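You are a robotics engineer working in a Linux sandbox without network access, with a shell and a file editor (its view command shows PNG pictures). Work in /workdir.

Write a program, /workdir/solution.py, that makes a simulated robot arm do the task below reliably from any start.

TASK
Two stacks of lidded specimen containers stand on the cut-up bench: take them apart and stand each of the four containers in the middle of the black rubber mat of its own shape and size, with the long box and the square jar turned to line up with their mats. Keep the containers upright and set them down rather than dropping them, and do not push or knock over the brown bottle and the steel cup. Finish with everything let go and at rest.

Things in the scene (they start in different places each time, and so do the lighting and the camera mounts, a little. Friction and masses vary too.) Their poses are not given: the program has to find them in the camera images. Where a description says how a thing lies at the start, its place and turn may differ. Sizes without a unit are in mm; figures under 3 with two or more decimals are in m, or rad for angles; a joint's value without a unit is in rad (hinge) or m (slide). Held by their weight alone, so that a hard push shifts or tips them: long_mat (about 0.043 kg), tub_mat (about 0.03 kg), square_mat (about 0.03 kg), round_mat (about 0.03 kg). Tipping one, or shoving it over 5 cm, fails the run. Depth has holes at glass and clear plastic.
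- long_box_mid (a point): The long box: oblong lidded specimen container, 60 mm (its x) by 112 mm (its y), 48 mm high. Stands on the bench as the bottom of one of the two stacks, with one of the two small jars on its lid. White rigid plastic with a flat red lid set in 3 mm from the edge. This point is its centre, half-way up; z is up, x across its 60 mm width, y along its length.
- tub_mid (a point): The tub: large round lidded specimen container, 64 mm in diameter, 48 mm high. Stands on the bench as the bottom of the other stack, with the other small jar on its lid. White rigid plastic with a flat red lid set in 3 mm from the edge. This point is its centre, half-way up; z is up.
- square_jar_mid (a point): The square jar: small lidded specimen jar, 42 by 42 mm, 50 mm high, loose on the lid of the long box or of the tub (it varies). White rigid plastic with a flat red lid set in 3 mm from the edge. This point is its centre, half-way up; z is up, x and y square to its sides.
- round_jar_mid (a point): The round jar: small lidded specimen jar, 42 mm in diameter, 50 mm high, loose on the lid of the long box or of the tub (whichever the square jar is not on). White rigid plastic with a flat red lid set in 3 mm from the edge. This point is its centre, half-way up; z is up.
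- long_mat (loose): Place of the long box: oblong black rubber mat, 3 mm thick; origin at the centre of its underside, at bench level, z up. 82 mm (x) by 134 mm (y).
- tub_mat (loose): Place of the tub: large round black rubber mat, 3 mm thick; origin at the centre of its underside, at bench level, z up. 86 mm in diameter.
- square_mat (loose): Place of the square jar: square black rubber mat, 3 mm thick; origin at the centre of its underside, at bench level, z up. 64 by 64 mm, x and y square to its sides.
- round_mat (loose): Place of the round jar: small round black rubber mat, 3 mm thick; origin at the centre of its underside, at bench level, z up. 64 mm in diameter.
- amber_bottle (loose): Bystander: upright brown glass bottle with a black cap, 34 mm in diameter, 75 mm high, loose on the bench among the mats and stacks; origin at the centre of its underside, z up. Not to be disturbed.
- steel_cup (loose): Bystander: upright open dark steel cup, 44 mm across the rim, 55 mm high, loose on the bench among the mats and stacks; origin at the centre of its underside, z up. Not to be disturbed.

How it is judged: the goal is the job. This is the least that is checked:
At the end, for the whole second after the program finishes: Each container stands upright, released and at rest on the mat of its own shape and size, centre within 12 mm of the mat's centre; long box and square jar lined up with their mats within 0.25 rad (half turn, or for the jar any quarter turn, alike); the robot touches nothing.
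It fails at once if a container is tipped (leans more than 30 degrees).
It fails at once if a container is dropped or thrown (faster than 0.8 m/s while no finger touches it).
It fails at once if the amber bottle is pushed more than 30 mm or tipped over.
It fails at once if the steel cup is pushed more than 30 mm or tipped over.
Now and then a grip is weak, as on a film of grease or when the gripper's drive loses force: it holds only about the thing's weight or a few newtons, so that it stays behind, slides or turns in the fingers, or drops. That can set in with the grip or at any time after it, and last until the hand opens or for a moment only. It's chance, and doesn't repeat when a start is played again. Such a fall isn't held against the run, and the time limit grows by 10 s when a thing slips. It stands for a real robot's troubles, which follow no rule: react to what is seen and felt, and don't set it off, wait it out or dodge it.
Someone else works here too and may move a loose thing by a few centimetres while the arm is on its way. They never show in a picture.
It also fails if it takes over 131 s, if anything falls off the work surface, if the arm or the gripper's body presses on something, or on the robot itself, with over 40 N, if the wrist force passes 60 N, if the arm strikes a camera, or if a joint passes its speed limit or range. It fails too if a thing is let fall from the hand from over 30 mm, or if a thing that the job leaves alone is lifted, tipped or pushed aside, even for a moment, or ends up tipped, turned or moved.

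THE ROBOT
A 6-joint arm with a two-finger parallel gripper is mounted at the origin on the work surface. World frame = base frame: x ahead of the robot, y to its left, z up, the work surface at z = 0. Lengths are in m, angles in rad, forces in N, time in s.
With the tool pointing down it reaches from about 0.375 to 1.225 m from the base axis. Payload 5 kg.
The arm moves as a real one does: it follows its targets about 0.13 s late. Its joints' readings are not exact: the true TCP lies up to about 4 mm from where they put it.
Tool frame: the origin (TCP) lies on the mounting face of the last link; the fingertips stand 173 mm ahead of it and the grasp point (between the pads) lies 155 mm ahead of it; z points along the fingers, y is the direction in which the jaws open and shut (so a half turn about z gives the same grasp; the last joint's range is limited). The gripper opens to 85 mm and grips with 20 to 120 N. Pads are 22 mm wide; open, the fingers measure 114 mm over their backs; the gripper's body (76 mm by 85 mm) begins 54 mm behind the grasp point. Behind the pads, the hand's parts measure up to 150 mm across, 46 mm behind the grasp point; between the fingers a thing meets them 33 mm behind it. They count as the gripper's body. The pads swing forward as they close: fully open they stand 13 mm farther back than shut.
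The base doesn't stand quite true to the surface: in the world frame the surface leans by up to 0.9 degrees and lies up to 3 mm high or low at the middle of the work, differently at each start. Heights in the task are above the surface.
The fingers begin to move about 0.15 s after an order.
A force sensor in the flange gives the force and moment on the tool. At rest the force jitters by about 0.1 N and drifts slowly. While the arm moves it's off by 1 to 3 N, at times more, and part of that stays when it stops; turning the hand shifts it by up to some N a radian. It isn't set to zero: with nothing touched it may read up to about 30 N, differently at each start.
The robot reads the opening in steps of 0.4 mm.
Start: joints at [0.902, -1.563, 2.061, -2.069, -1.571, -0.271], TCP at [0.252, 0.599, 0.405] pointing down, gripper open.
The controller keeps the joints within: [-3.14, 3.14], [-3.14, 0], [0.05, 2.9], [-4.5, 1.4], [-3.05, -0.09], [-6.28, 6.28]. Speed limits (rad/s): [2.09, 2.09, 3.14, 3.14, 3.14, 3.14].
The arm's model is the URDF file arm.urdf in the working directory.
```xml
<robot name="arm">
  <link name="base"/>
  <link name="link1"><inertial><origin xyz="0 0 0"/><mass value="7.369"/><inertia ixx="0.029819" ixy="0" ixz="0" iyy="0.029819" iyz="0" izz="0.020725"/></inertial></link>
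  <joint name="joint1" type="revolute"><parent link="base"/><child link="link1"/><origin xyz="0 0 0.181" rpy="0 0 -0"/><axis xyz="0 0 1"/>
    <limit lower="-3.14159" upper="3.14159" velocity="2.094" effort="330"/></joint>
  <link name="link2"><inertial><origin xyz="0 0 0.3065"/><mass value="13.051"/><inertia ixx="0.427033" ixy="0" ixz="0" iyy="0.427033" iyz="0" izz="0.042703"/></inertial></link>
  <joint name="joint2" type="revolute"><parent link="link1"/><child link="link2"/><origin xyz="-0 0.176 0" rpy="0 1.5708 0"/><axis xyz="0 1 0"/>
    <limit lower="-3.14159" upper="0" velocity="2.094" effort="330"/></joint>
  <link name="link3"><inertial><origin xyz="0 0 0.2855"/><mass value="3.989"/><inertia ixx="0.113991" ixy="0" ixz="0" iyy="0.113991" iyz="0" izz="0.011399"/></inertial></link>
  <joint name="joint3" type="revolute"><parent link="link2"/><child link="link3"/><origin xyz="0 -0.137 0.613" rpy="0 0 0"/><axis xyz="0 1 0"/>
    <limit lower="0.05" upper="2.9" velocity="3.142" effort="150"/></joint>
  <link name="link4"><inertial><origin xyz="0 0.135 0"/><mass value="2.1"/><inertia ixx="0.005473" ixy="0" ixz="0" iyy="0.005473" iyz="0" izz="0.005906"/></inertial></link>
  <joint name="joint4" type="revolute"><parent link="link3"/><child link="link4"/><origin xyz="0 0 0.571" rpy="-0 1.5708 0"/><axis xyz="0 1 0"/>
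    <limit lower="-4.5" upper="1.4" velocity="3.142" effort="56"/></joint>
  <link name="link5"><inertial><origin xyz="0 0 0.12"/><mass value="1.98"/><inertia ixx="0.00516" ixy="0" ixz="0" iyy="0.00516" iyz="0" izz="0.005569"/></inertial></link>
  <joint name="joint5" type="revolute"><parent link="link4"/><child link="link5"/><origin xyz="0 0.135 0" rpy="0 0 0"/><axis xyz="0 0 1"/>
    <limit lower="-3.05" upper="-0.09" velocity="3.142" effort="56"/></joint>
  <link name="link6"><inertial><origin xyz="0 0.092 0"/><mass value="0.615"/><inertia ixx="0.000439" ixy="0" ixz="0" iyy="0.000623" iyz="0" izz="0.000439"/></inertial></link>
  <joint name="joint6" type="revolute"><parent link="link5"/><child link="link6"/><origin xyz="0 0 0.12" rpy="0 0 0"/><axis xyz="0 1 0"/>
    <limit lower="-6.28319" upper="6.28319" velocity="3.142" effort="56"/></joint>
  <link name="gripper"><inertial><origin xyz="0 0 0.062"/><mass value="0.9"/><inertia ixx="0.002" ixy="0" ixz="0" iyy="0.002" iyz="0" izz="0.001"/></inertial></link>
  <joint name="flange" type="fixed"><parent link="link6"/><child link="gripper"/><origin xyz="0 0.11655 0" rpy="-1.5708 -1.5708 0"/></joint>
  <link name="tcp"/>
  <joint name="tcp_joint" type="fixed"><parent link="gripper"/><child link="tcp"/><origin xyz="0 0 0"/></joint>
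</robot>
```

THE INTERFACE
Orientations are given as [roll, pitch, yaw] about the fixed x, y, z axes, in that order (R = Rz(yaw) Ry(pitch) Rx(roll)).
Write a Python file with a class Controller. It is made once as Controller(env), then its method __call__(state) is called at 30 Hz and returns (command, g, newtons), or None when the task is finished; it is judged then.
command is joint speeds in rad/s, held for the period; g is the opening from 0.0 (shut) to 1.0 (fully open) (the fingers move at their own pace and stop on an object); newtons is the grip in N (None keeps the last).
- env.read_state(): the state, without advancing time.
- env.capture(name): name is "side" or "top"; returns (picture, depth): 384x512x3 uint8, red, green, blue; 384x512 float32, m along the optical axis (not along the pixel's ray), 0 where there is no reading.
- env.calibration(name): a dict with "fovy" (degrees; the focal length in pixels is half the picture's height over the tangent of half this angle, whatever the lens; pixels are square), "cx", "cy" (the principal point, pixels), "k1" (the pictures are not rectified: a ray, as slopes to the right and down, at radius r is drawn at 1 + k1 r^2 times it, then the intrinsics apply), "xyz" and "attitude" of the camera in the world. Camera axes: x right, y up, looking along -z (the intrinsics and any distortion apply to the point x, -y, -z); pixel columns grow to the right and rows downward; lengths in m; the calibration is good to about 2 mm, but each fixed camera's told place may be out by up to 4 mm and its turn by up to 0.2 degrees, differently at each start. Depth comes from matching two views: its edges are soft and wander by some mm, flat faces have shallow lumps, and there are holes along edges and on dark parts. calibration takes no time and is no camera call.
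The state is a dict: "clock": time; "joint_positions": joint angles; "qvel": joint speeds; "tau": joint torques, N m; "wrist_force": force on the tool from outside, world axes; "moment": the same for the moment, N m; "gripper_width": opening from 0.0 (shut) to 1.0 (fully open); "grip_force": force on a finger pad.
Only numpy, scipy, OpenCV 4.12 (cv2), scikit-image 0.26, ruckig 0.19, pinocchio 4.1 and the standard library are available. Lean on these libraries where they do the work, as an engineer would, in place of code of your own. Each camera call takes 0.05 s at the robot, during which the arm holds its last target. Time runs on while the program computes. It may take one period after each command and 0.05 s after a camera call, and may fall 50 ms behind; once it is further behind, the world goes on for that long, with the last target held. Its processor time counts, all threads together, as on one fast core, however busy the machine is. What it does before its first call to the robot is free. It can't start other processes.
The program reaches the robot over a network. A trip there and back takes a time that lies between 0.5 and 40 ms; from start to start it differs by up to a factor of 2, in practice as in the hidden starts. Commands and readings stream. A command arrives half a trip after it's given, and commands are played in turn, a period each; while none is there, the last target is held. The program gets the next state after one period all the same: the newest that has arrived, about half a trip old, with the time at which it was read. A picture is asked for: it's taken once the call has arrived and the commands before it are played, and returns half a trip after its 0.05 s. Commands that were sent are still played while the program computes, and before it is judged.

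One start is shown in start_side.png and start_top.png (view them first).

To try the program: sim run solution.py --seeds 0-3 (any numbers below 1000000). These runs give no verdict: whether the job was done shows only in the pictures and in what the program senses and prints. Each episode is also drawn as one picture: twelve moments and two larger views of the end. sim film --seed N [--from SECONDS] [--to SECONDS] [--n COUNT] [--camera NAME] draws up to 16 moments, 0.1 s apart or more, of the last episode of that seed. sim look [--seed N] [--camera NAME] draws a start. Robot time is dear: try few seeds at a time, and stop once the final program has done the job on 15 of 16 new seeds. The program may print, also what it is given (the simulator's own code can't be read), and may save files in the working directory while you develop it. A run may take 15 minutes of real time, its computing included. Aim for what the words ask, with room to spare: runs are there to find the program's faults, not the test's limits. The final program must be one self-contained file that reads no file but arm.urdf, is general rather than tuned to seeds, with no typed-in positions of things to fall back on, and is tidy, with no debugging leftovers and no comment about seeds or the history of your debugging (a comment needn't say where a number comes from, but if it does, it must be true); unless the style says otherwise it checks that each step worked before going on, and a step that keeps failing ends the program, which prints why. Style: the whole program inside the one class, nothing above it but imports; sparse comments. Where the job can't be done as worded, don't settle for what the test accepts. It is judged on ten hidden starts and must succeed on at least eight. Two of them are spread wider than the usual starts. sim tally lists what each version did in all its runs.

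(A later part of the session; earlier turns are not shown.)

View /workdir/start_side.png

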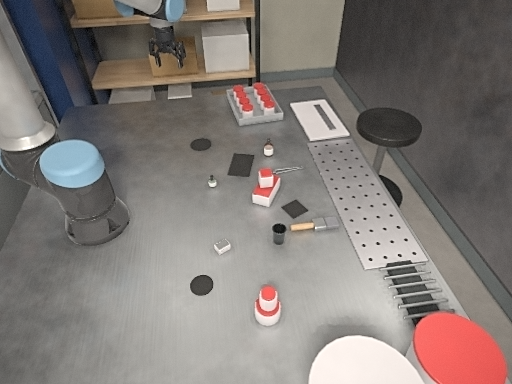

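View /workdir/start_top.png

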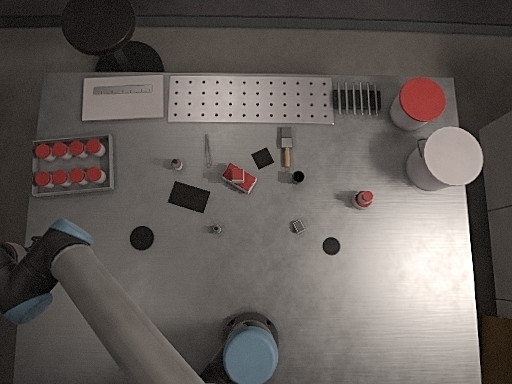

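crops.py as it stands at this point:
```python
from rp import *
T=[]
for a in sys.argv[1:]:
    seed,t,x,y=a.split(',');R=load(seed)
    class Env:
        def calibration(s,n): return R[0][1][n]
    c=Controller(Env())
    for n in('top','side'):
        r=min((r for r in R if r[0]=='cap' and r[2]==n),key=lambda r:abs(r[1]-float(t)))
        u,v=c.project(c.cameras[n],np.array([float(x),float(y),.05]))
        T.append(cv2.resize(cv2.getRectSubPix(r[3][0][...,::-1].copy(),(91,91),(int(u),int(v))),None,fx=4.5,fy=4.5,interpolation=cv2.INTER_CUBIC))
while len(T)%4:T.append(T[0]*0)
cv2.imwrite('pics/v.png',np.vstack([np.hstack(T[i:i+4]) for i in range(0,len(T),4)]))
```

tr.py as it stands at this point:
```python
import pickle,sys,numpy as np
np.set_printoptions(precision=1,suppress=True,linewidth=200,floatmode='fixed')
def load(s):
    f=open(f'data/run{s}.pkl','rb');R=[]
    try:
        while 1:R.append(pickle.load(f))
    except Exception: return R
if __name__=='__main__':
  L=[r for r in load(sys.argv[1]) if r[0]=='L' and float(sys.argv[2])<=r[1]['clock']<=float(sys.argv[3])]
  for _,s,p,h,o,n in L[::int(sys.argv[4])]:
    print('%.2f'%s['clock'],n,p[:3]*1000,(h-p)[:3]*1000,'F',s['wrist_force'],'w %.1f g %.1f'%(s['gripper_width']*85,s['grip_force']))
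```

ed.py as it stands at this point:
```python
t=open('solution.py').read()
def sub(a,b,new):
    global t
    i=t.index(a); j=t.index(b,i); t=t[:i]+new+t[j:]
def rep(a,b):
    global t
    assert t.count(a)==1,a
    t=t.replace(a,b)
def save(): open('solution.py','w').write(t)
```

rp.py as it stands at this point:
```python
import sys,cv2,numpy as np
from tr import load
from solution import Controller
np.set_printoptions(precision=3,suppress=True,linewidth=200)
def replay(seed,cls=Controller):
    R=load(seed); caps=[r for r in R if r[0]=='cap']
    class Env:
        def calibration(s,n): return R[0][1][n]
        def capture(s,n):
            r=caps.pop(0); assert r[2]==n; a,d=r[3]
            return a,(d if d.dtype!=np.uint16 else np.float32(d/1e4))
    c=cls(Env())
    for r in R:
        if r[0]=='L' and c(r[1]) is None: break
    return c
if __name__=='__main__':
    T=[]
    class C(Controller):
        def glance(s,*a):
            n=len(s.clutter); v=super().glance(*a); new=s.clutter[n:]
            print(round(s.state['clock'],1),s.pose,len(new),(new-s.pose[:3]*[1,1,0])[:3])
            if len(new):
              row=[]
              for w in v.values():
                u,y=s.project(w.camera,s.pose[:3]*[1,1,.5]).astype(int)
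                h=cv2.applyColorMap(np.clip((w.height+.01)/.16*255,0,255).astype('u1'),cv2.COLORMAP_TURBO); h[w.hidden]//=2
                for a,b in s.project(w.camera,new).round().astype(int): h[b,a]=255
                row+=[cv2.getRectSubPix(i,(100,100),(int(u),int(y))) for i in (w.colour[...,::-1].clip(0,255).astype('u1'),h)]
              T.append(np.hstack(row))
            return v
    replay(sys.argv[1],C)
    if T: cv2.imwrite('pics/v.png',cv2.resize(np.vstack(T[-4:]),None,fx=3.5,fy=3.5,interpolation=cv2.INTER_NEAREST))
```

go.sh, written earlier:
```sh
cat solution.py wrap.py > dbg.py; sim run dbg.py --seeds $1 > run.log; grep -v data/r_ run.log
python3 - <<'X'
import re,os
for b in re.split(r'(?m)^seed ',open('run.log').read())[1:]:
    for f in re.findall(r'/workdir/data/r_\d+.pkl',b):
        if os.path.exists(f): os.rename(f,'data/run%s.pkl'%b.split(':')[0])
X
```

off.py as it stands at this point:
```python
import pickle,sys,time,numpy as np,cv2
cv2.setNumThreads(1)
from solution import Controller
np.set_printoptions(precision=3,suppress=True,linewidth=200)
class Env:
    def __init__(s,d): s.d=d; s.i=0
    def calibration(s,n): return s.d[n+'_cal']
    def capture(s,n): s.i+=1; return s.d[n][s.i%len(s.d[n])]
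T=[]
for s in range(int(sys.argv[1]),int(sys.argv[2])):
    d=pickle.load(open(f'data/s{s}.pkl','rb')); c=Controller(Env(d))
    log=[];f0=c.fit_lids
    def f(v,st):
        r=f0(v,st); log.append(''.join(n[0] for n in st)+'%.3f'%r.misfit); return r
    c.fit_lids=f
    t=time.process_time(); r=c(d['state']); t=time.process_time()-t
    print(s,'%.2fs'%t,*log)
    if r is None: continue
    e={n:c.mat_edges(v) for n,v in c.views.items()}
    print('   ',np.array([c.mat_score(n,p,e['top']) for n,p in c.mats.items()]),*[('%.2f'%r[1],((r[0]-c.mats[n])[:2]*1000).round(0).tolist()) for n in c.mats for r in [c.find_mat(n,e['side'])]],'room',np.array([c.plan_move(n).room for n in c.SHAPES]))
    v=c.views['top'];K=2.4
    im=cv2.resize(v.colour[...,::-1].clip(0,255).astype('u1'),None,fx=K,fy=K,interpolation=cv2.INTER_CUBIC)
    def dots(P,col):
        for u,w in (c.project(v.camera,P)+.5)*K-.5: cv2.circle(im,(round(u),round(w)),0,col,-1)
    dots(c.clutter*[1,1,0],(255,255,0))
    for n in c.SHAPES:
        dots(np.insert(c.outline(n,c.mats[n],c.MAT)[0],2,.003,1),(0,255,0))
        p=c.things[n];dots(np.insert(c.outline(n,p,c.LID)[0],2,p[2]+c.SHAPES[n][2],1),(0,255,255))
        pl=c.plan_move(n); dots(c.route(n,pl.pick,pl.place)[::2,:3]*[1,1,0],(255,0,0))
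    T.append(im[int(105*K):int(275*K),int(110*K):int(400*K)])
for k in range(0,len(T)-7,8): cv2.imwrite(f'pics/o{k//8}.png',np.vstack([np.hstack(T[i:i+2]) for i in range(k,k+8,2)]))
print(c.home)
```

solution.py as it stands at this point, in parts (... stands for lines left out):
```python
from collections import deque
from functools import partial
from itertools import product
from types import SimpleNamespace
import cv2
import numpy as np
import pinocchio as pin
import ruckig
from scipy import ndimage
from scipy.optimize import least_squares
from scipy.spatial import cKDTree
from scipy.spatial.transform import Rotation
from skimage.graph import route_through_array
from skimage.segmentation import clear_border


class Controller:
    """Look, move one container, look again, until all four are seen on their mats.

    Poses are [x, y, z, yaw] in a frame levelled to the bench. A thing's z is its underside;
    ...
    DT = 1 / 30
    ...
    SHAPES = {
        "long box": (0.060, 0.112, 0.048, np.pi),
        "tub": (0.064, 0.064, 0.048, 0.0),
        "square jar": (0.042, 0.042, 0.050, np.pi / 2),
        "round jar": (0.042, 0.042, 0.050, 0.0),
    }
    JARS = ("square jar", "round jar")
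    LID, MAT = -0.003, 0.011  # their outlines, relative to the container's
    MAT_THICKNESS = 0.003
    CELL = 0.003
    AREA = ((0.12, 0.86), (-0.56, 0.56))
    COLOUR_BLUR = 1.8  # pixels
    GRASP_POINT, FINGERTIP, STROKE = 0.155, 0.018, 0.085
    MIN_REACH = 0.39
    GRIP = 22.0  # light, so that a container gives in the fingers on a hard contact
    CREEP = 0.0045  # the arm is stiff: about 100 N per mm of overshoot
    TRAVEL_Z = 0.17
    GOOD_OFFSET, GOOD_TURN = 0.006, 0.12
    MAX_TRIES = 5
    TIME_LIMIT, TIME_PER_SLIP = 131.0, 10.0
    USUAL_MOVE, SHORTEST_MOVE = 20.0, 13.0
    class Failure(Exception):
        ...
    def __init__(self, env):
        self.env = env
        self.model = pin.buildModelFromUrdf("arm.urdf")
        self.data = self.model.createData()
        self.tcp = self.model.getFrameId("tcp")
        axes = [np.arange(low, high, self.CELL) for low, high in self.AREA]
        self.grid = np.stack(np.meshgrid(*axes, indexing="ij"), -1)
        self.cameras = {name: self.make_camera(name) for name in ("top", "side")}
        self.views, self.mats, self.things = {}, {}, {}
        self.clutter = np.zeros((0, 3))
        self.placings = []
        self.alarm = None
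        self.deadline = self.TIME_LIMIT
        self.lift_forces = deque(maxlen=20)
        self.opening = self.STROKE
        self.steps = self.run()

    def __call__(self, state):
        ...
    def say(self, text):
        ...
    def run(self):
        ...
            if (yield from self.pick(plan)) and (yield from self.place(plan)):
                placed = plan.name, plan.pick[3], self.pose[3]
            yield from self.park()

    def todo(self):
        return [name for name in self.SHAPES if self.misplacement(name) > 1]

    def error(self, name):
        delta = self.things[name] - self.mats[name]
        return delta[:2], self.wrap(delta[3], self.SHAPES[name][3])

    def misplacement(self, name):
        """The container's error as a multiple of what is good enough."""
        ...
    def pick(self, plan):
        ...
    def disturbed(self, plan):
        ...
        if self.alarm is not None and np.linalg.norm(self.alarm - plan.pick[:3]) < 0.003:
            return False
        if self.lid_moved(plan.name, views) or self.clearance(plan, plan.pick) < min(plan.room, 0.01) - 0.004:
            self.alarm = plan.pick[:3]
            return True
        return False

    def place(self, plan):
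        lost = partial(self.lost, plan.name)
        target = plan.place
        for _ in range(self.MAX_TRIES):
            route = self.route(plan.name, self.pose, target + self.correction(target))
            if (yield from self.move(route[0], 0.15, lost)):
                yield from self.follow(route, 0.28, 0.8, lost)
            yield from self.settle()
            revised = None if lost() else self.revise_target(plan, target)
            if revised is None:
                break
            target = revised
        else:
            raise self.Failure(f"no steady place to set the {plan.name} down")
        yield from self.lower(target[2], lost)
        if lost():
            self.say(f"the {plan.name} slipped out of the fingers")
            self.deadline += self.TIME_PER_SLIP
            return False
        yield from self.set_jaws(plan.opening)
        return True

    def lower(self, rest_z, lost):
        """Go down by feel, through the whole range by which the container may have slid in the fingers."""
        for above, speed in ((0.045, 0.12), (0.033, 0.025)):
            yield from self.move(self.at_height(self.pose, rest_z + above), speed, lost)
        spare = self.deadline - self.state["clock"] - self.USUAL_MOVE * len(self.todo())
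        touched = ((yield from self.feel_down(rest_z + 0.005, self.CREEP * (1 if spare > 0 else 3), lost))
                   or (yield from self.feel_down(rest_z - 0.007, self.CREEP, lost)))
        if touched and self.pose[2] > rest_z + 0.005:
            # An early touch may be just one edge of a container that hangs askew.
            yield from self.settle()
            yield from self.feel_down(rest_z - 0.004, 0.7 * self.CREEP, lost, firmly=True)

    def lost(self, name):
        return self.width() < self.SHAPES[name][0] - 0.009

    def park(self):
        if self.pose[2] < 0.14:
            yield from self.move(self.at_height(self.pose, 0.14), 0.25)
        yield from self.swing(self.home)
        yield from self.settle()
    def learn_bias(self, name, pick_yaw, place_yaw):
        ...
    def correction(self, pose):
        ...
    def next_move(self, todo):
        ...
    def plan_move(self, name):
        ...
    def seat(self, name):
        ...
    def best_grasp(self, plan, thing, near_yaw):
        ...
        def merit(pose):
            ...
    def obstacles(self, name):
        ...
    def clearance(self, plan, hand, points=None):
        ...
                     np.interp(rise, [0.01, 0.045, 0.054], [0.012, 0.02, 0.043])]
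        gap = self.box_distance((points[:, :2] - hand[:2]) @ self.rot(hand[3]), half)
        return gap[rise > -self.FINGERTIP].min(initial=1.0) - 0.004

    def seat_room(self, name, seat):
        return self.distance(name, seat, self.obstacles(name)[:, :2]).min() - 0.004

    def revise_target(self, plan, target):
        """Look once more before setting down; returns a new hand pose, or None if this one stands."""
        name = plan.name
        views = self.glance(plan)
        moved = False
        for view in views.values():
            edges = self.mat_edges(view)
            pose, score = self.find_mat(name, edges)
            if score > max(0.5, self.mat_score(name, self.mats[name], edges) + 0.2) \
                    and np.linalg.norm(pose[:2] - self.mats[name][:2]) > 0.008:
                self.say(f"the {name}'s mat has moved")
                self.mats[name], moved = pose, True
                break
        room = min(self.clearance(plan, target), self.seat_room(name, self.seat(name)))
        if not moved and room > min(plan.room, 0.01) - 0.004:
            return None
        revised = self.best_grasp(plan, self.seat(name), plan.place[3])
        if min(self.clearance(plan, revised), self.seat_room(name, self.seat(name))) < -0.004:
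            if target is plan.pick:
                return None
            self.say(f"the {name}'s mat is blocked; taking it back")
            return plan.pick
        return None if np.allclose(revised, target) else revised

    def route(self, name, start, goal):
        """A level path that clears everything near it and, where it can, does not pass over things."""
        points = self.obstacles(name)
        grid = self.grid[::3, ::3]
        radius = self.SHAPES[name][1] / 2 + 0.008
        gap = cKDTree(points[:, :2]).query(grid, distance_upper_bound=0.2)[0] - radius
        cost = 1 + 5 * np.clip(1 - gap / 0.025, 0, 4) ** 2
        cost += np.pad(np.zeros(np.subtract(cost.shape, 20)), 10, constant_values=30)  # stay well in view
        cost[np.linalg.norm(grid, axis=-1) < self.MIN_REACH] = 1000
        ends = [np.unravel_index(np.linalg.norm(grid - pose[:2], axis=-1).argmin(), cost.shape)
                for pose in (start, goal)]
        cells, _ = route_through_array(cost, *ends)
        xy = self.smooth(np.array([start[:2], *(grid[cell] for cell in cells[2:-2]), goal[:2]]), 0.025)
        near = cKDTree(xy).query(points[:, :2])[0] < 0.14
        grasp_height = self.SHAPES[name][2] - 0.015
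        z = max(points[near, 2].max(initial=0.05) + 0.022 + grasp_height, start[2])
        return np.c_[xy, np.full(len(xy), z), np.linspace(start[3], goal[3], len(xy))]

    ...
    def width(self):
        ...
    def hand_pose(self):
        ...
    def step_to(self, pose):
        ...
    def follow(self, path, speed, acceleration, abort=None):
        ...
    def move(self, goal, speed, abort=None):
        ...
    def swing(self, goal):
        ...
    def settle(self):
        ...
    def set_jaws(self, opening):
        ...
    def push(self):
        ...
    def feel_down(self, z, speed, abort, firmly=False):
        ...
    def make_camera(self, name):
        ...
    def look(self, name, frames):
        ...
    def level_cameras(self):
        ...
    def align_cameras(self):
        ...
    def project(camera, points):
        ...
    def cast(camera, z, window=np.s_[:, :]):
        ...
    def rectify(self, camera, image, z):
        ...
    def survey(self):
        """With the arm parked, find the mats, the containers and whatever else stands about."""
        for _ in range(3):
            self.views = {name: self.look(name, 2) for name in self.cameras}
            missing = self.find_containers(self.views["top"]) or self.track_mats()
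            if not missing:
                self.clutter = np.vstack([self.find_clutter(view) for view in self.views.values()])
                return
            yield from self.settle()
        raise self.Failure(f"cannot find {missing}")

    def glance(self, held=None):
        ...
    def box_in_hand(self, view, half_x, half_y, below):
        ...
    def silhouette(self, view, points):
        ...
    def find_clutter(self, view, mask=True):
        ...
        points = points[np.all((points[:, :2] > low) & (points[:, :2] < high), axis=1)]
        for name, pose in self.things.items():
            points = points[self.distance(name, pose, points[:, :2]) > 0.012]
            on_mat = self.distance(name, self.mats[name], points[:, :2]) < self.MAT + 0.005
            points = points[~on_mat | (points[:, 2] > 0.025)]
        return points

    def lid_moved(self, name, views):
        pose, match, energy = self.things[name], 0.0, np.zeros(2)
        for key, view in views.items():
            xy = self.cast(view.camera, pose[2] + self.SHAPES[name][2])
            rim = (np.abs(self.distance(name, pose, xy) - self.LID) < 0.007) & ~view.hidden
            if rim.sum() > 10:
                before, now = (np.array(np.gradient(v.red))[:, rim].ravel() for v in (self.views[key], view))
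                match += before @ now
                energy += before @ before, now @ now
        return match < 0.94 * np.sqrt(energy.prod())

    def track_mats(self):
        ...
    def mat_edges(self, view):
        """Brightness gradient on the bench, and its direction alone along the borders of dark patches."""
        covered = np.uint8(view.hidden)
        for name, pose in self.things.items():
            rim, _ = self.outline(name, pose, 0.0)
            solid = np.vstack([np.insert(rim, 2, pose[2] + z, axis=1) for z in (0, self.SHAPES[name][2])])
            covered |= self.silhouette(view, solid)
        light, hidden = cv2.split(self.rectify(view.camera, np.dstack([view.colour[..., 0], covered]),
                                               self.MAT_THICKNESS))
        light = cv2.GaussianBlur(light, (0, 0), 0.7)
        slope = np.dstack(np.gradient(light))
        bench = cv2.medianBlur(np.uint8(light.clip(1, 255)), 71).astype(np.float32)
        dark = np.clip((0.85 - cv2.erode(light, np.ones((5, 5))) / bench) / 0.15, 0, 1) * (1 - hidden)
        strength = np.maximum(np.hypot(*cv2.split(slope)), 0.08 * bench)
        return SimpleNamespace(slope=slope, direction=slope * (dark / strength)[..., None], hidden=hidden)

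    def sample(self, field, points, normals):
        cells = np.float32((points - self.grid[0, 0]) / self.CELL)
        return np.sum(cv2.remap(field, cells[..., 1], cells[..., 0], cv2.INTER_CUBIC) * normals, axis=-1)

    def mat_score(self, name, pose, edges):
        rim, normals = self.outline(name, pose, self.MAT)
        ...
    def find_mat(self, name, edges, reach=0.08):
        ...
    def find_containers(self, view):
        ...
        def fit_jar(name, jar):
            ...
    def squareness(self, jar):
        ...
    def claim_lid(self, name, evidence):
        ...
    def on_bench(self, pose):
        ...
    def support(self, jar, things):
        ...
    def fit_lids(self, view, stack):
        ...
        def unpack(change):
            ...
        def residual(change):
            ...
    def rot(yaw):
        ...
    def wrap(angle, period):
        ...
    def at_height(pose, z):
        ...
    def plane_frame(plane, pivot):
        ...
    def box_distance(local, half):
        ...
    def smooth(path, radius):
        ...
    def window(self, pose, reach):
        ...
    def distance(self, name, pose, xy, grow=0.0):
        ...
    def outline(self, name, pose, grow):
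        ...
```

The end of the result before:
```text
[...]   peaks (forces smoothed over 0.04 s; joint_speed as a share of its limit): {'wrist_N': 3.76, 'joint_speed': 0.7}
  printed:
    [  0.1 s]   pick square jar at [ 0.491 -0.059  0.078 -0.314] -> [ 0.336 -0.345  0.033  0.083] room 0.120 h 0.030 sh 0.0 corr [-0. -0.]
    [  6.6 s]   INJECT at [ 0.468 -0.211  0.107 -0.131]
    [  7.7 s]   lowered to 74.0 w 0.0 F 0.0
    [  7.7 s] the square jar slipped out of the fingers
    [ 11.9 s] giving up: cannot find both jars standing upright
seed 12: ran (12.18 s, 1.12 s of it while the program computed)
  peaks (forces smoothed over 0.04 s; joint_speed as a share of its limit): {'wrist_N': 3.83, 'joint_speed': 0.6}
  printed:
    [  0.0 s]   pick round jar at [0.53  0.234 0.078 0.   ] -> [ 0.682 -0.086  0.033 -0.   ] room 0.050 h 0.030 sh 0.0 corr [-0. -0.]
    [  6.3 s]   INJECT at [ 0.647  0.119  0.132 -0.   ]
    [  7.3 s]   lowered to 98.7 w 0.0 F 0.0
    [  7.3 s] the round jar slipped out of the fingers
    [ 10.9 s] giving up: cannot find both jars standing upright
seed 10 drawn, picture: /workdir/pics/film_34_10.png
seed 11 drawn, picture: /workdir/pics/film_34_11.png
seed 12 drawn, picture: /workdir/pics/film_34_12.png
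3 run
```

```bash
cd /workdir; python3 crops.py 10,76,.62,.22 11,12,.45,-.24 12,11,.66,.08 10,76,.45,.05; sim film --seed 11 --from 6.5 --to 7.6 --n 12
```

View /workdir/pics/v.png

```text
picture: /workdir/pics/part_1_11.png
```

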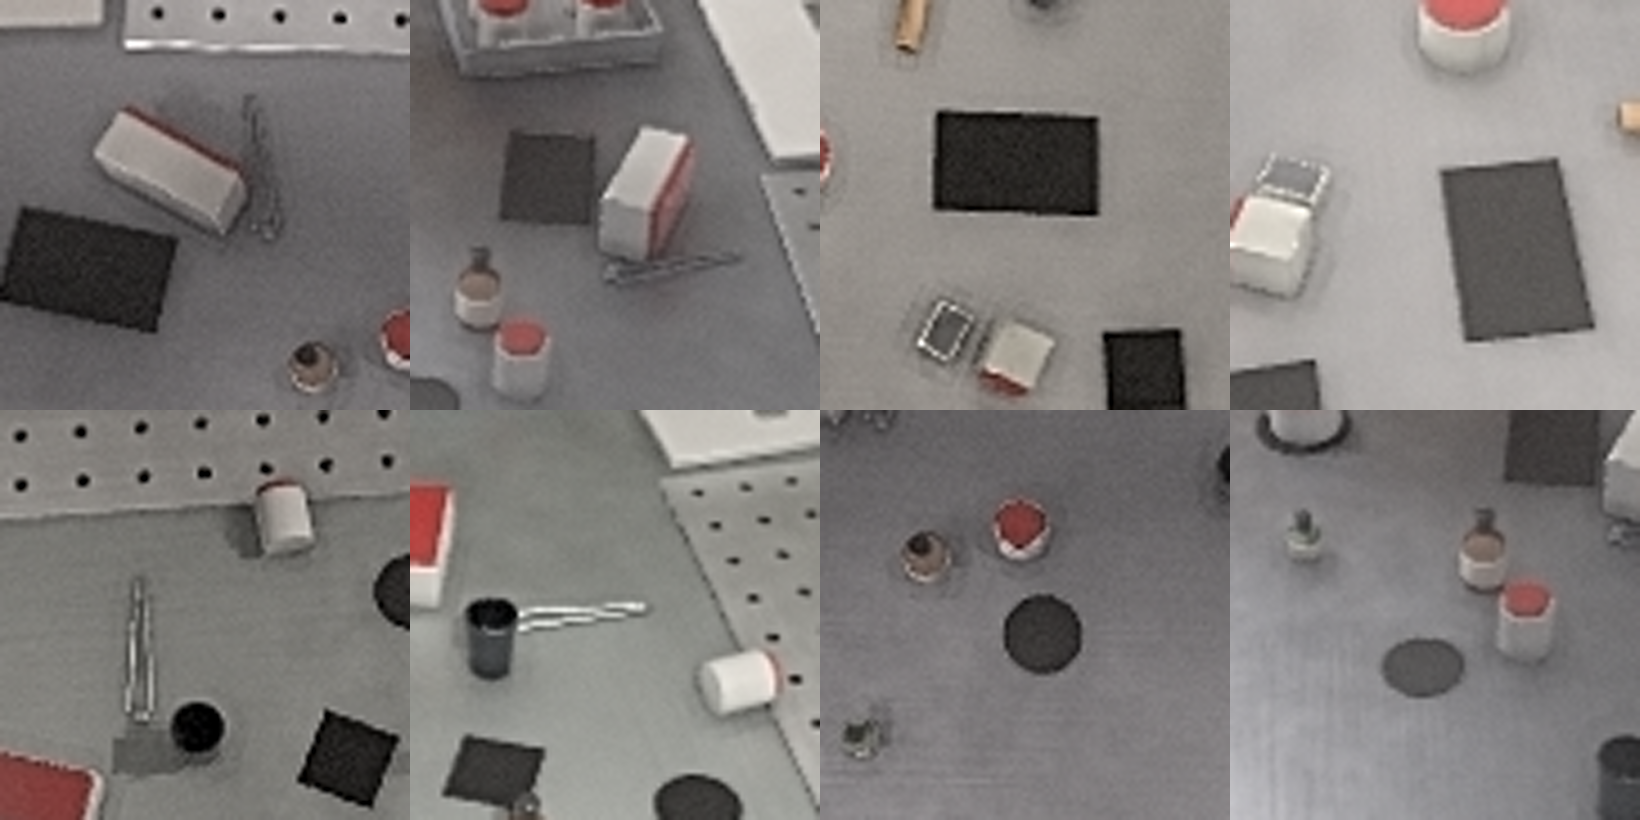

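View /workdir/pics/part_1_11.png

```bash
cd /workdir; python3 tr.py 11 6.5 7.2 1; cat > wk.py <<'E'
from tr import *
for s in sys.argv[1:]:
    L=[r for r in load(s) if r[0]=='L'];t0=0;last=-9
    for a,b in zip(L,L[2:]):
        if a[5].startswith('pick'): t0=b[1]['clock']
        if b[5].startswith('place') and b[4]==0 and a[1]['grip_force']-b[1]['grip_force']>3 and b[1]['clock']>last+.5:
            last=b[1]['clock'];print(s,'t %.1f +%.2f'%(last,last-t0),b[5],'%.1f -> %.1f'%(a[1]['grip_force'],b[1]['grip_force']))
E
python3 wk.py 0 1 2 3 4 5 6 7 8 9 10
```

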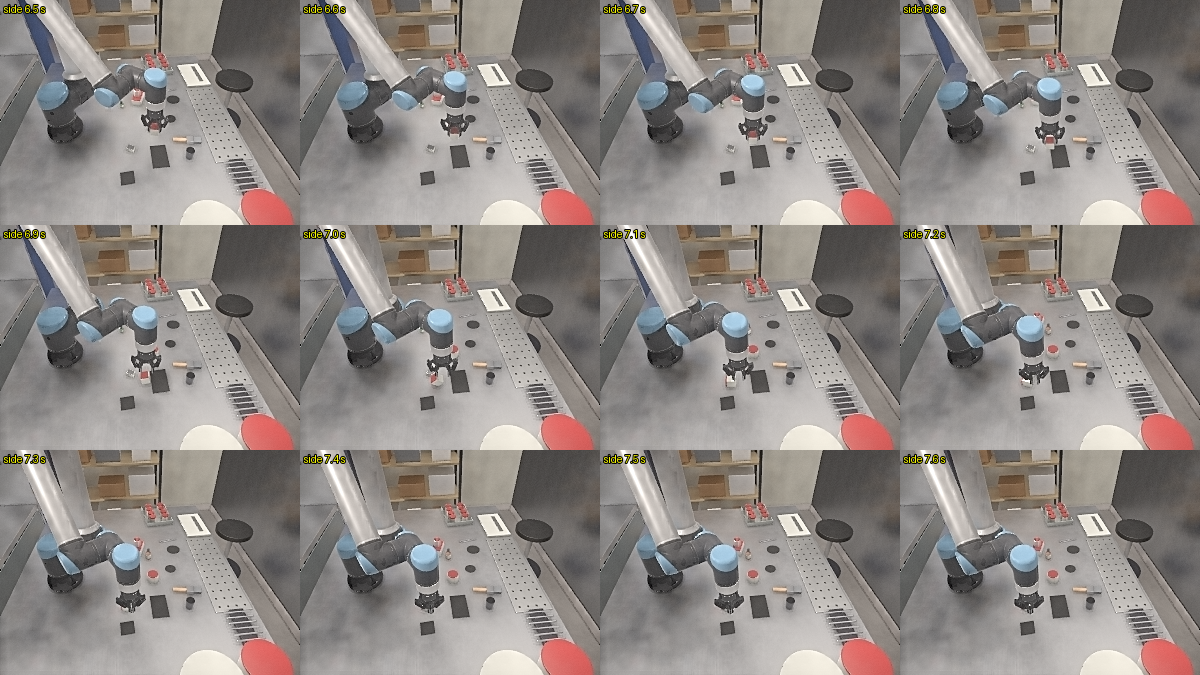

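```text
6.53 place/follow [ 478.0 -196.1  107.0] [10.1 42.2 -0.0] F [-4.5  3.3 -5.1] w 41.7 g 22.4
6.56 place/follow [ 473.1 -203.7  107.0] [14.0 40.9  0.0] F [-2.9  2.6 -4.1] w 41.7 g 22.4
6.59 place/follow [ 467.6 -210.9  107.0] [17.8 39.2  0.1] F [-2.9  3.8 -3.9] w 41.7 g 22.5
6.62 place/follow [ 461.6 -217.7  107.0] [21.3 37.4  0.1] F [-3.4  4.0 -5.2] w 41.7 g 22.5
6.66 place/follow [ 455.4 -224.4  107.0] [24.2 35.7  0.1] F [-3.2  2.9 -4.9] w 41.7 g 22.5
6.69 place/follow [ 449.0 -230.9  107.0] [26.5 34.3  0.0] F [-2.7  2.5 -4.8] w 41.7 g 22.5
6.72 place/follow [ 442.6 -237.4  107.0] [28.1 33.1  0.0] F [-1.9  3.2 -4.4] w 41.7 g 22.5
6.76 place/follow [ 436.2 -243.8  107.0] [29.3 32.3  0.0] F [-2.7  3.8 -3.5] w 42.0 g 0.1
6.79 place/follow [ 429.8 -250.2  107.0] [30.0 31.8 -0.0] F [-2.7  2.0 -4.4] w 44.5 g 0.0
6.83 place/follow [ 423.3 -256.7  107.0] [30.5 31.4 -0.0] F [-2.6  3.9 -3.4] w 44.5 g 0.0
6.86 place/follow [ 416.9 -263.1  107.0] [30.8 31.1  0.0] F [-3.3  3.3 -3.3] w 44.5 g 0.0
6.89 place/follow [ 410.5 -269.5  107.0] [31.0 31.0  0.0] F [-2.4  2.7 -2.3] w 44.5 g 0.0
6.92 place/follow [ 404.0 -276.0  107.0] [31.2 30.9  0.0] F [-2.3  1.1 -2.0] w 44.5 g 0.0
6.96 place/follow [ 397.6 -282.4  107.0] [31.2 30.8  0.0] F [-1.8  2.4 -3.2] w 44.5 g 0.0
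6.99 place/follow [ 391.2 -288.9  107.0] [31.3 30.8  0.0] F [-2.6  2.4 -3.2] w 44.5 g 0.0
7.03 place/follow [ 384.7 -295.3  107.0] [31.3 30.7  0.0] F [-3.9  3.0 -3.0] w 44.2 g 0.0
7.06 place/follow [ 378.3 -301.7  107.0] [31.4 30.7  0.1] F [-4.0  2.6 -3.5] w 39.9 g 0.0
7.09 place/follow [ 371.9 -308.2  107.0] [31.3 30.7  0.1] F [-4.1  2.6 -2.8] w 35.3 g 0.0
7.12 place/follow [ 366.2 -314.0  107.0] [30.6 30.1  0.0] F [-4.5  3.6 -3.2] w 30.4 g 0.0
7.16 place/follow [ 362.3 -318.0  107.0] [28.1 27.7  0.0] F [-5.0  3.2 -3.2] w 25.4 g 0.0
7.19 place/follow [ 360.2 -320.1  107.0] [23.9 23.4  0.0] F [-5.2  2.2 -3.2] w 20.1 g 0.0
3 t 7.2 +3.05 place/lower 21.0 -> 10.0
5 t 59.4 +0.03 place/move 23.1 -> 12.6
8 t 59.1 +0.03 place/move 28.9 -> 13.2
8 t 87.7 +0.17 place/move 28.1 -> 24.4
9 t 5.8 +0.27 place/move 26.0 -> 10.9
```

```bash
cd /workdir; python3 - <<'E'
from ed import *
sub("    def place(","    def lower(",'''    def place(self, plan):
        lost = partial(self.lost, plan.name)
        target = yield from self.carry(plan, lost)
        yield from self.lower(target[2], lost)
        if lost():
            self.say(f"the {plan.name} slipped out of the fingers")
            self.deadline += self.TIME_PER_SLIP
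            return False
        yield from self.set_jaws(plan.opening)
        return True

    def carry(self, plan, lost):
        """Bring the container above a place to set it down, and return the hand's pose for that."""
        def weak():
            return self.state["grip_force"] < 0.6 * self.GRIP or lost()

        target = plan.place
        for _ in range(2 * self.MAX_TRIES):
            route = self.route(plan.name, self.pose, target + self.correction(target))
            yield from self.move(route[0], 0.15, lost)
            if lost():
                return target
            refuge = self.refuge(plan) if weak() and self.spare_time() > 0 else None
            if refuge is not None:
                self.say(f"the grip on the {plan.name} is weak; setting it down to grip again")
                return refuge
            speed = 0.16 if self.spare_time() > 0 else 0.28
            arrived = yield from self.follow(route, speed, 0.8, lost if weak() else weak)
            yield from self.settle()
            if arrived and not lost():
                revised = self.revise_target(plan, target)
                if revised is None:
                    return target
                target = revised
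        raise self.Failure(f"no steady place to set the {plan.name} down")

''')
sub("        spare = self","                   or (yield",'''        speed = self.CREEP if self.spare_time() > 0 else 2.5 * self.CREEP
        touched = ((yield from self.feel_down(rest_z + 0.005, speed, lost))
''')
rep("    def error(",'''    def spare_time(self):
        """Seconds to spare, reckoned part-way through a move."""
        return self.deadline - self.state["clock"] - self.USUAL_MOVE * len(self.todo())

    def error(''')
rep("    def revise_target(",'''    def refuge(self, plan):
        """The hand pose that sets the container down right here, or None if the ground is not clear."""
        if np.linalg.norm((plan.pick + self.correction(plan.pick) - self.pose)[:2]) < 0.003:
            return plan.pick
        hand = self.at_height(self.pose, plan.height)
        room = min(self.clearance(plan, hand), self.seat_room(plan.name, hand),
                   self.distance(plan.name, hand, self.rough).min(initial=1.0))
        return hand if room > 0.008 + abs(plan.shift) else None

    def revise_target(''')
rep("        cost += np.pad","        cost += 3 * np.isfinite(cKDTree(self.rough).query(grid, distance_upper_bound=radius + 0.005)[0])\n        cost += np.pad")
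rep("        self.clutter = np.zeros((0, 3))\n","        self.clutter, self.rough = np.zeros((0, 3)), np.zeros((0, 2))\n")
rep('''for view in self.views.values()])
''','''for view in self.views.values()])
                self.rough = self.find_rough(self.views["top"])
''')
rep("    def lid_moved(",'''    def find_rough(self, view):
        """Edges of things that lie too flat to show in depth."""
        edges = self.mat_edges(view)
        sharp = (edges.contrast > 0.055) & (cv2.dilate(edges.hidden, np.ones((7, 7))) == 0)
        return self.grid[remove_small_objects(sharp, 15, connectivity=2)]

    def lid_moved(''')
rep("from skimage.seg","from skimage.morphology import remove_small_objects\nfrom skimage.seg")
sub("        strength = np.max","    def sample(",'''        contrast = np.hypot(*cv2.split(slope)) / bench
        direction = slope * (dark / (bench * np.maximum(contrast, 0.08)))[..., None]
        return SimpleNamespace(slope=slope, contrast=contrast, direction=direction, hidden=hidden)

''')
save()
E
sed -i 's/^    dots(c.clutter/    dots(np.insert(c.rough,2,0,1),(255,0,255));dots(c.clutter/' off.py; OMP_NUM_THREADS=1 python3 off.py 0 16 | grep -v room | cut -c1-60 | head -4
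```

View /workdir/pics/o1.png

```text
0 1.06s lr0.026 tr0.045 ts0.027
1 1.06s lr0.024 tr0.037 ts0.017
2 1.06s tr0.028 lr0.065 ls0.050
3 1.06s tr0.050 lr0.044 ls0.042
/workdir/solution.py:578: FutureWarning: Parameter `min_size` is deprecated since version 0.26.0 and will be removed in 2.0.0 (or later). To avoid this warning, please use the parameter `max_size` instead. For more details, see the documentation of `remove_small_objects`. Note that the new threshold removes objects smaller than **or equal to** its value, while the previous parameter only removed smaller ones.
  return self.grid[remove_small_objects(sharp, 15, connectivity=2)]
```

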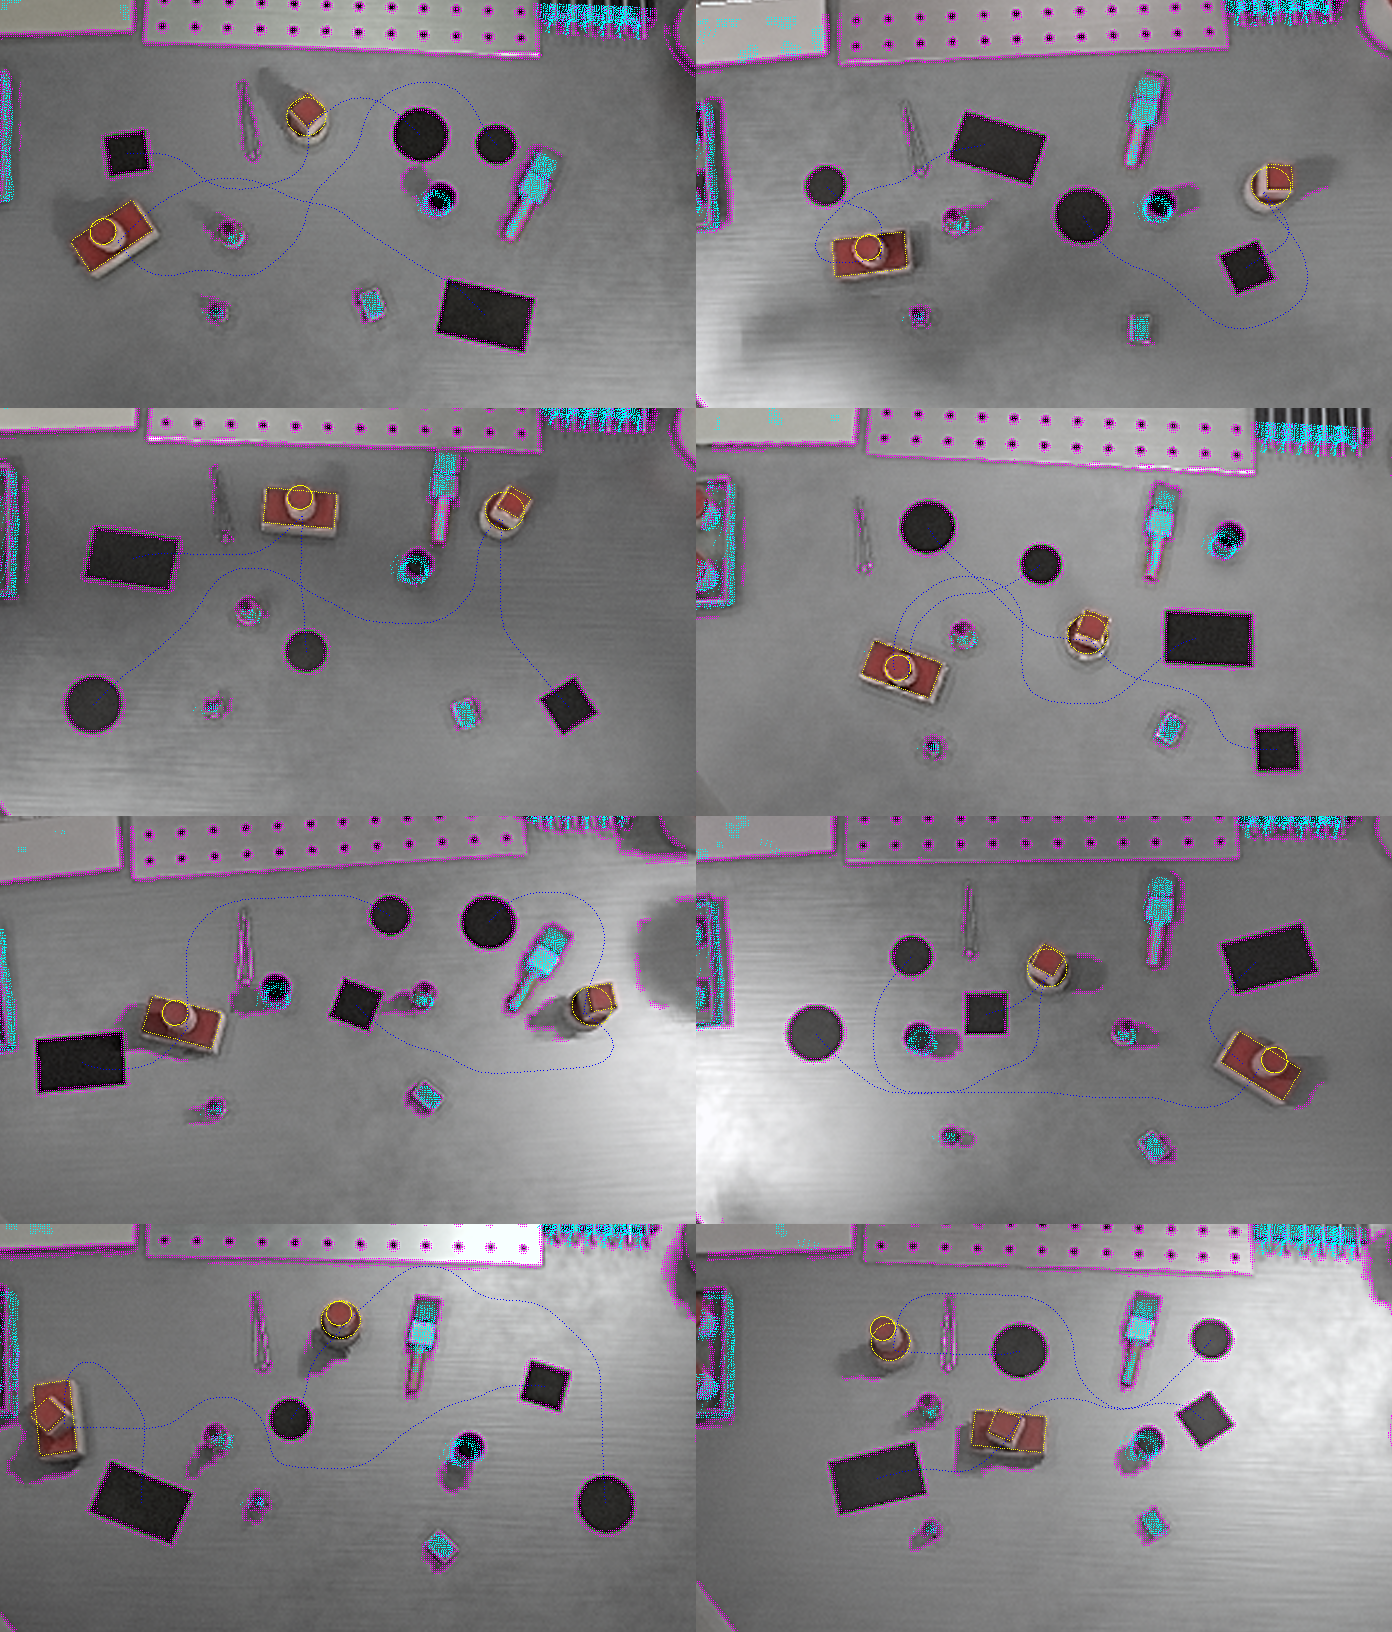

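```bash
cd /workdir; python3 - <<'E'
from ed import *
rep("sharp, 15, conn","sharp, max_size=14, conn")
rep('''        yield from self.set_jaws(plan.opening)
        return True

    def carry''','''        yield from self.set_jaws(plan.opening)
        return target is not plan.pick

    def carry''')
save()
E
sed 's/speed==0.28/acc==0.8/g' wrap_inj.py > wrap.py; bash go.sh 11-12 | grep -v lowered; cp wrap0.py wrap.py; bash go.sh 13-15
```

```text
seed 11: ran (7.12 s, 1.02 s of it while the program computed)
  peaks (forces smoothed over 0.04 s; joint_speed as a share of its limit): {'wrist_N': 3.53, 'joint_speed': 0.69}
  printed:
    [  0.1 s]   pick square jar at [ 0.491 -0.059  0.078 -0.314] -> [ 0.336 -0.345  0.033  0.083] room 0.120 h 0.030 sh 0.0 corr [-0. -0.]
    Traceback (most recent call last):
      File "/workdir/dbg.py", line 842, in __call__
        try: r=super().__call__(state)
               ~~~~~~~~~~~~~~~~^^^^^^^
      File "/workdir/dbg.py", line 75, in __call__
        return next(self.steps), min(self.opening / self.STROKE, 1.0), self.GRIP
               ~~~~^^^^^^^^^^^^
      File "/workdir/dbg.py", line 109, in run
        if (yield from self.pick(plan)) and (yield from self.place(plan)):
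                                             ^^^^^^^^^^^^^^^^^^^^^^^^^^^
      File "/workdir/dbg.py", line 163, in place
        target = yield from self.carry(plan, lost)
                 ^^^^^^^^^^^^^^^^^^^^^^^^^^^^^^^^^
      File "/workdir/dbg.py", line 188, in carry
        arrived = yield from self.follow(route, speed, 0.8, lost if weak() else weak)
                  ^^^^^^^^^^^^^^^^^^^^^^^^^^^^^^^^^^^^^^^^^^^^^^^^^^^^^^^^^^^^^^^^^^^
      File "/workdir/dbg.py", line 858, in follow
        inj=acc==0.8 and abort.args[0] not in s.dropped
                         ^^^^^^^^^^
    AttributeError: 'function' object has no attribute 'args'
seed 12: ran (6.83 s, 0.98 s of it while the program computed)
  peaks (forces smoothed over 0.04 s; joint_speed as a share of its limit): {'wrist_N': 3.86, 'joint_speed': 0.6}
  printed:
    [  0.0 s]   pick round jar at [0.53  0.234 0.078 0.   ] -> [ 0.682 -0.086  0.033 -0.   ] room 0.053 h 0.030 sh 0.0 corr [-0. -0.]
    Traceback (most recent call last):
      File "/workdir/dbg.py", line 842, in __call__
        try: r=super().__call__(state)
               ~~~~~~~~~~~~~~~~^^^^^^^
      File "/workdir/dbg.py", line 75, in __call__
        return next(self.steps), min(self.opening / self.STROKE, 1.0), self.GRIP
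               ~~~~^^^^^^^^^^^^
      File "/workdir/dbg.py", line 109, in run
        if (yield from self.pick(plan)) and (yield from self.place(plan)):
                                             ^^^^^^^^^^^^^^^^^^^^^^^^^^^
      File "/workdir/dbg.py", line 163, in place
        target = yield from self.carry(plan, lost)
                 ^^^^^^^^^^^^^^^^^^^^^^^^^^^^^^^^^
      File "/workdir/dbg.py", line 188, in carry
        arrived = yield from self.follow(route, speed, 0.8, lost if weak() else weak)
                  ^^^^^^^^^^^^^^^^^^^^^^^^^^^^^^^^^^^^^^^^^^^^^^^^^^^^^^^^^^^^^^^^^^^
      File "/workdir/dbg.py", line 858, in follow
        inj=acc==0.8 and abort.args[0] not in s.dropped
                         ^^^^^^^^^^
    AttributeError: 'function' object has no attribute 'args'
seed 11 drawn, picture: /workdir/pics/film_36_11.png
seed 12 drawn, picture: /workdir/pics/film_36_12.png
2 run
seed 13: ran (83.56 s, 2.88 s of it while the program computed)
  peaks (forces smoothed over 0.04 s; joint_speed as a share of its limit): {'wrist_N': 20.22, 'joint_speed': 0.67}; upsets: ['long_mat was moved 32 mm at 3.4 s']
  printed:
    [  0.1 s]   pick round jar at [ 0.438 -0.323  0.078  0.   ] -> [0.619 0.202 0.033 0.   ] room 0.053 h 0.030 sh 0.0 corr [-0. -0.]
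    [ 20.8 s]   lowered to 1.1 w 41.3 F 23.5
    [ 23.6 s] round jar is 0.8 mm and 0.00 rad off its mat
    [ 23.6 s]   pick square jar at [ 0.586 -0.007  0.078 -0.497] -> [ 0.528  0.088  0.033 -0.002] room 0.046 h 0.030 sh 0.0 corr [ 0.6 -0. ]
    [ 38.8 s]   lowered to 0.4 w 41.7 F 25.4
    [ 41.6 s] square jar is 0.9 mm and 0.00 rad off its mat
    [ 41.6 s]   pick long box at [ 0.437 -0.316  0.028 -0.577] -> [ 0.593 -0.374  0.031  0.251] room 0.120 h 0.028 sh 0.0 corr [ 0.8 -0. ]
    [ 57.9 s]   lowered to 1.2 w 59.4 F 26.0
    [ 61.4 s] long box is 2.1 mm and 0.00 rad off its mat
    [ 61.4 s]   pick tub at [ 0.588 -0.007  0.028 -0.175] -> [ 0.501  0.348  0.031 -0.   ] room 0.031 h 0.028 sh 0.0 corr [1.2 0.3]
    [ 79.1 s]   lowered to 1.2 w 63.2 F 26.2
    [ 81.6 s] tub is 1.1 mm and 0.00 rad off its mat
    [ 81.6 s] done: all four containers stand on their mats
seed 14: ran (84.9 s, 2.99 s of it while the program computed)
  peaks (forces smoothed over 0.04 s; joint_speed as a share of its limit): {'wrist_N': 18.52, 'joint_speed': 0.66}
  printed:
    [  0.1 s]   pick square jar at [ 0.497  0.412  0.078 -0.733] -> [ 0.578 -0.311  0.033 -0.284] room 0.085 h 0.030 sh 0.0 corr [-0. -0.]
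    [ 20.3 s]   lowered to -0.4 w 41.7 F 24.1
    [ 23.7 s] square jar is 2.1 mm and 0.01 rad off its mat
    [ 23.7 s]   pick round jar at [0.655 0.005 0.078 0.   ] -> [0.517 0.075 0.033 0.   ] room 0.052 h 0.030 sh 0.0 corr [ 0.9 -0.2]
    [ 39.4 s]   lowered to 0.2 w 41.3 F 23.7
    [ 42.2 s] round jar is 3.1 mm and 0.00 rad off its mat
    [ 42.2 s]   pick tub at [0.661 0.003 0.028 0.   ] -> [ 0.399 -0.4    0.031 -0.   ] room 0.074 h 0.028 sh 0.0 corr [1.9 0.3]
    [ 60.4 s]   lowered to -0.3 w 63.2 F 26.1
    [ 63.9 s] tub is 1.2 mm and 0.00 rad off its mat
    [ 63.9 s]   pick long box at [ 0.502  0.418  0.028 -1.402] -> [ 0.386  0.294  0.031 -0.347] room 0.015 h 0.028 sh 0.0 corr [2.4 0.3]
    [ 80.5 s]   lowered to 0.0 w 59.4 F 28.2
    [ 82.9 s] long box is 1.3 mm and 0.00 rad off its mat
    [ 82.9 s] done: all four containers stand on their mats
seed 15: ran (23.5 s, 1.23 s of it while the program computed)
  peaks (forces smoothed over 0.04 s; joint_speed as a share of its limit): {'wrist_N': 10.57, 'joint_speed': 0.69}
  printed:
    [  0.1 s]   pick square jar at [ 0.494  0.07   0.078 -0.34 ] -> [ 0.533 -0.231  0.033  0.624] room 0.050 h 0.030 sh 0.0 corr [-0. -0.]
    [ 17.5 s]   lowered to 1.1 w 41.7 F 24.5
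    [ 22.2 s] giving up: cannot find both jars standing upright
seed 13 drawn, picture: /workdir/pics/film_39_13.png
seed 14 drawn, picture: /workdir/pics/film_39_14.png
seed 15 drawn, picture: /workdir/pics/film_39_15.png
3 run
```

```bash
cd /workdir; python3 crops.py 15,22,.53,-.23 15,22,.63,.25; cat > t5.py <<'E'
from rp import *
c=replay(15);v=c.views['top']
for p in [c.mats['square jar']+[0,0,.003,0],*c.things.values()]:
    u,w=c.project(v.camera,p[:3]+[0,0,.05]).round().astype(int);print(v.colour[w,u],v.red[w,u-9:u+10].round(),v.height[w,u])
import pickle
exec(open('off.py').read().split('T=[]')[0])
for s in range(16):
    d=pickle.load(open(f'data/s{s}.pkl','rb')); c=Controller(Env(d)); c(d['state']);v=c.views['top']
    r=c.rectify(v.camera,v.red,.049);m=(abs(c.grid[...,1])<.48)&(c.grid[...,0]>.2)
    for n,p in c.things.items(): m&=c.distance(n,p,c.grid)>.04
    print(s,r[m].max().round(),c.grid[m][r[m].argmax()],np.percentile(r[m],[.1,99.5]).round(),r.max().round())
E
OMP_NUM_THREADS=1 python3 t5.py
```

View /workdir/pics/v.png

```text
[ 22.2 s] giving up: cannot find both jars standing upright
[155.819 108.874 107.870] [ 3.000  6.000 12.000 20.000 29.000 35.000 40.000 43.000 45.000 46.000 44.000 42.000 40.000 34.000 27.000 18.000  9.000  5.000  2.000] 0.05235682
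[136.402 115.396 115.062] [11.000 16.000 21.000 25.000 30.000 30.000 30.000 29.000 24.000 21.000 18.000 18.000 21.000 27.000 32.000 32.000 25.000 17.000  9.000] 0.08431804
[126.208  67.231  66.263] [-0.000  1.000  4.000 10.000 20.000 32.000 43.000 50.000 56.000 58.000 58.000 58.000 54.000 47.000 38.000 29.000 22.000 19.000 15.000] 0.0978681
[137.373  76.764  76.023] [60.000 59.000 60.000 60.000 60.000 60.000 60.000 60.000 59.000 60.000 60.000 59.000 59.000 60.000 58.000 59.000 60.000 60.000 59.000] 0.04791868
[135.917  75.258  74.482] [60.000 61.000 61.000 60.000 59.000 60.000 59.000 59.000 59.000 60.000 59.000 60.000 60.000 60.000 60.000 58.000 59.000 58.000 58.000] 0.047743544
0 4.0 [0.474 0.202] [-7.000  2.000] 98.0
1 12.0 [0.525 0.100] [-11.000   2.000] 106.0
2 4.0 [ 0.519 -0.152] [-5.000  2.000] 72.0
3 4.0 [ 0.810 -0.401] [-16.000   2.000] 75.0
4 5.0 [0.816 0.022] [-14.000   2.000] 83.0
5 4.0 [ 0.801 -0.344] [-16.000   2.000] 87.0
6 5.0 [ 0.795 -0.443] [-10.000   3.000] 70.0
7 8.0 [ 0.564 -0.176] [-4.000  4.000] 92.0
8 3.0 [0.468 0.139] [-12.000   1.000] 76.0
9 8.0 [0.498 0.124] [-5.000  5.000] 90.0
10 4.0 [ 0.714 -0.479] [-6.000  2.000] 81.0
11 9.0 [0.471 0.130] [-10.000   2.000] 83.0
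12 7.0 [ 0.537 -0.119] [-5.000  4.000] 79.0
13 10.0 [ 0.711 -0.182] [-3.000  7.000] 76.0
14 6.0 [0.480 0.181] [-12.000   2.000] 75.0
15 5.0 [ 0.780 -0.269] [-3.000  4.000] 66.0
```

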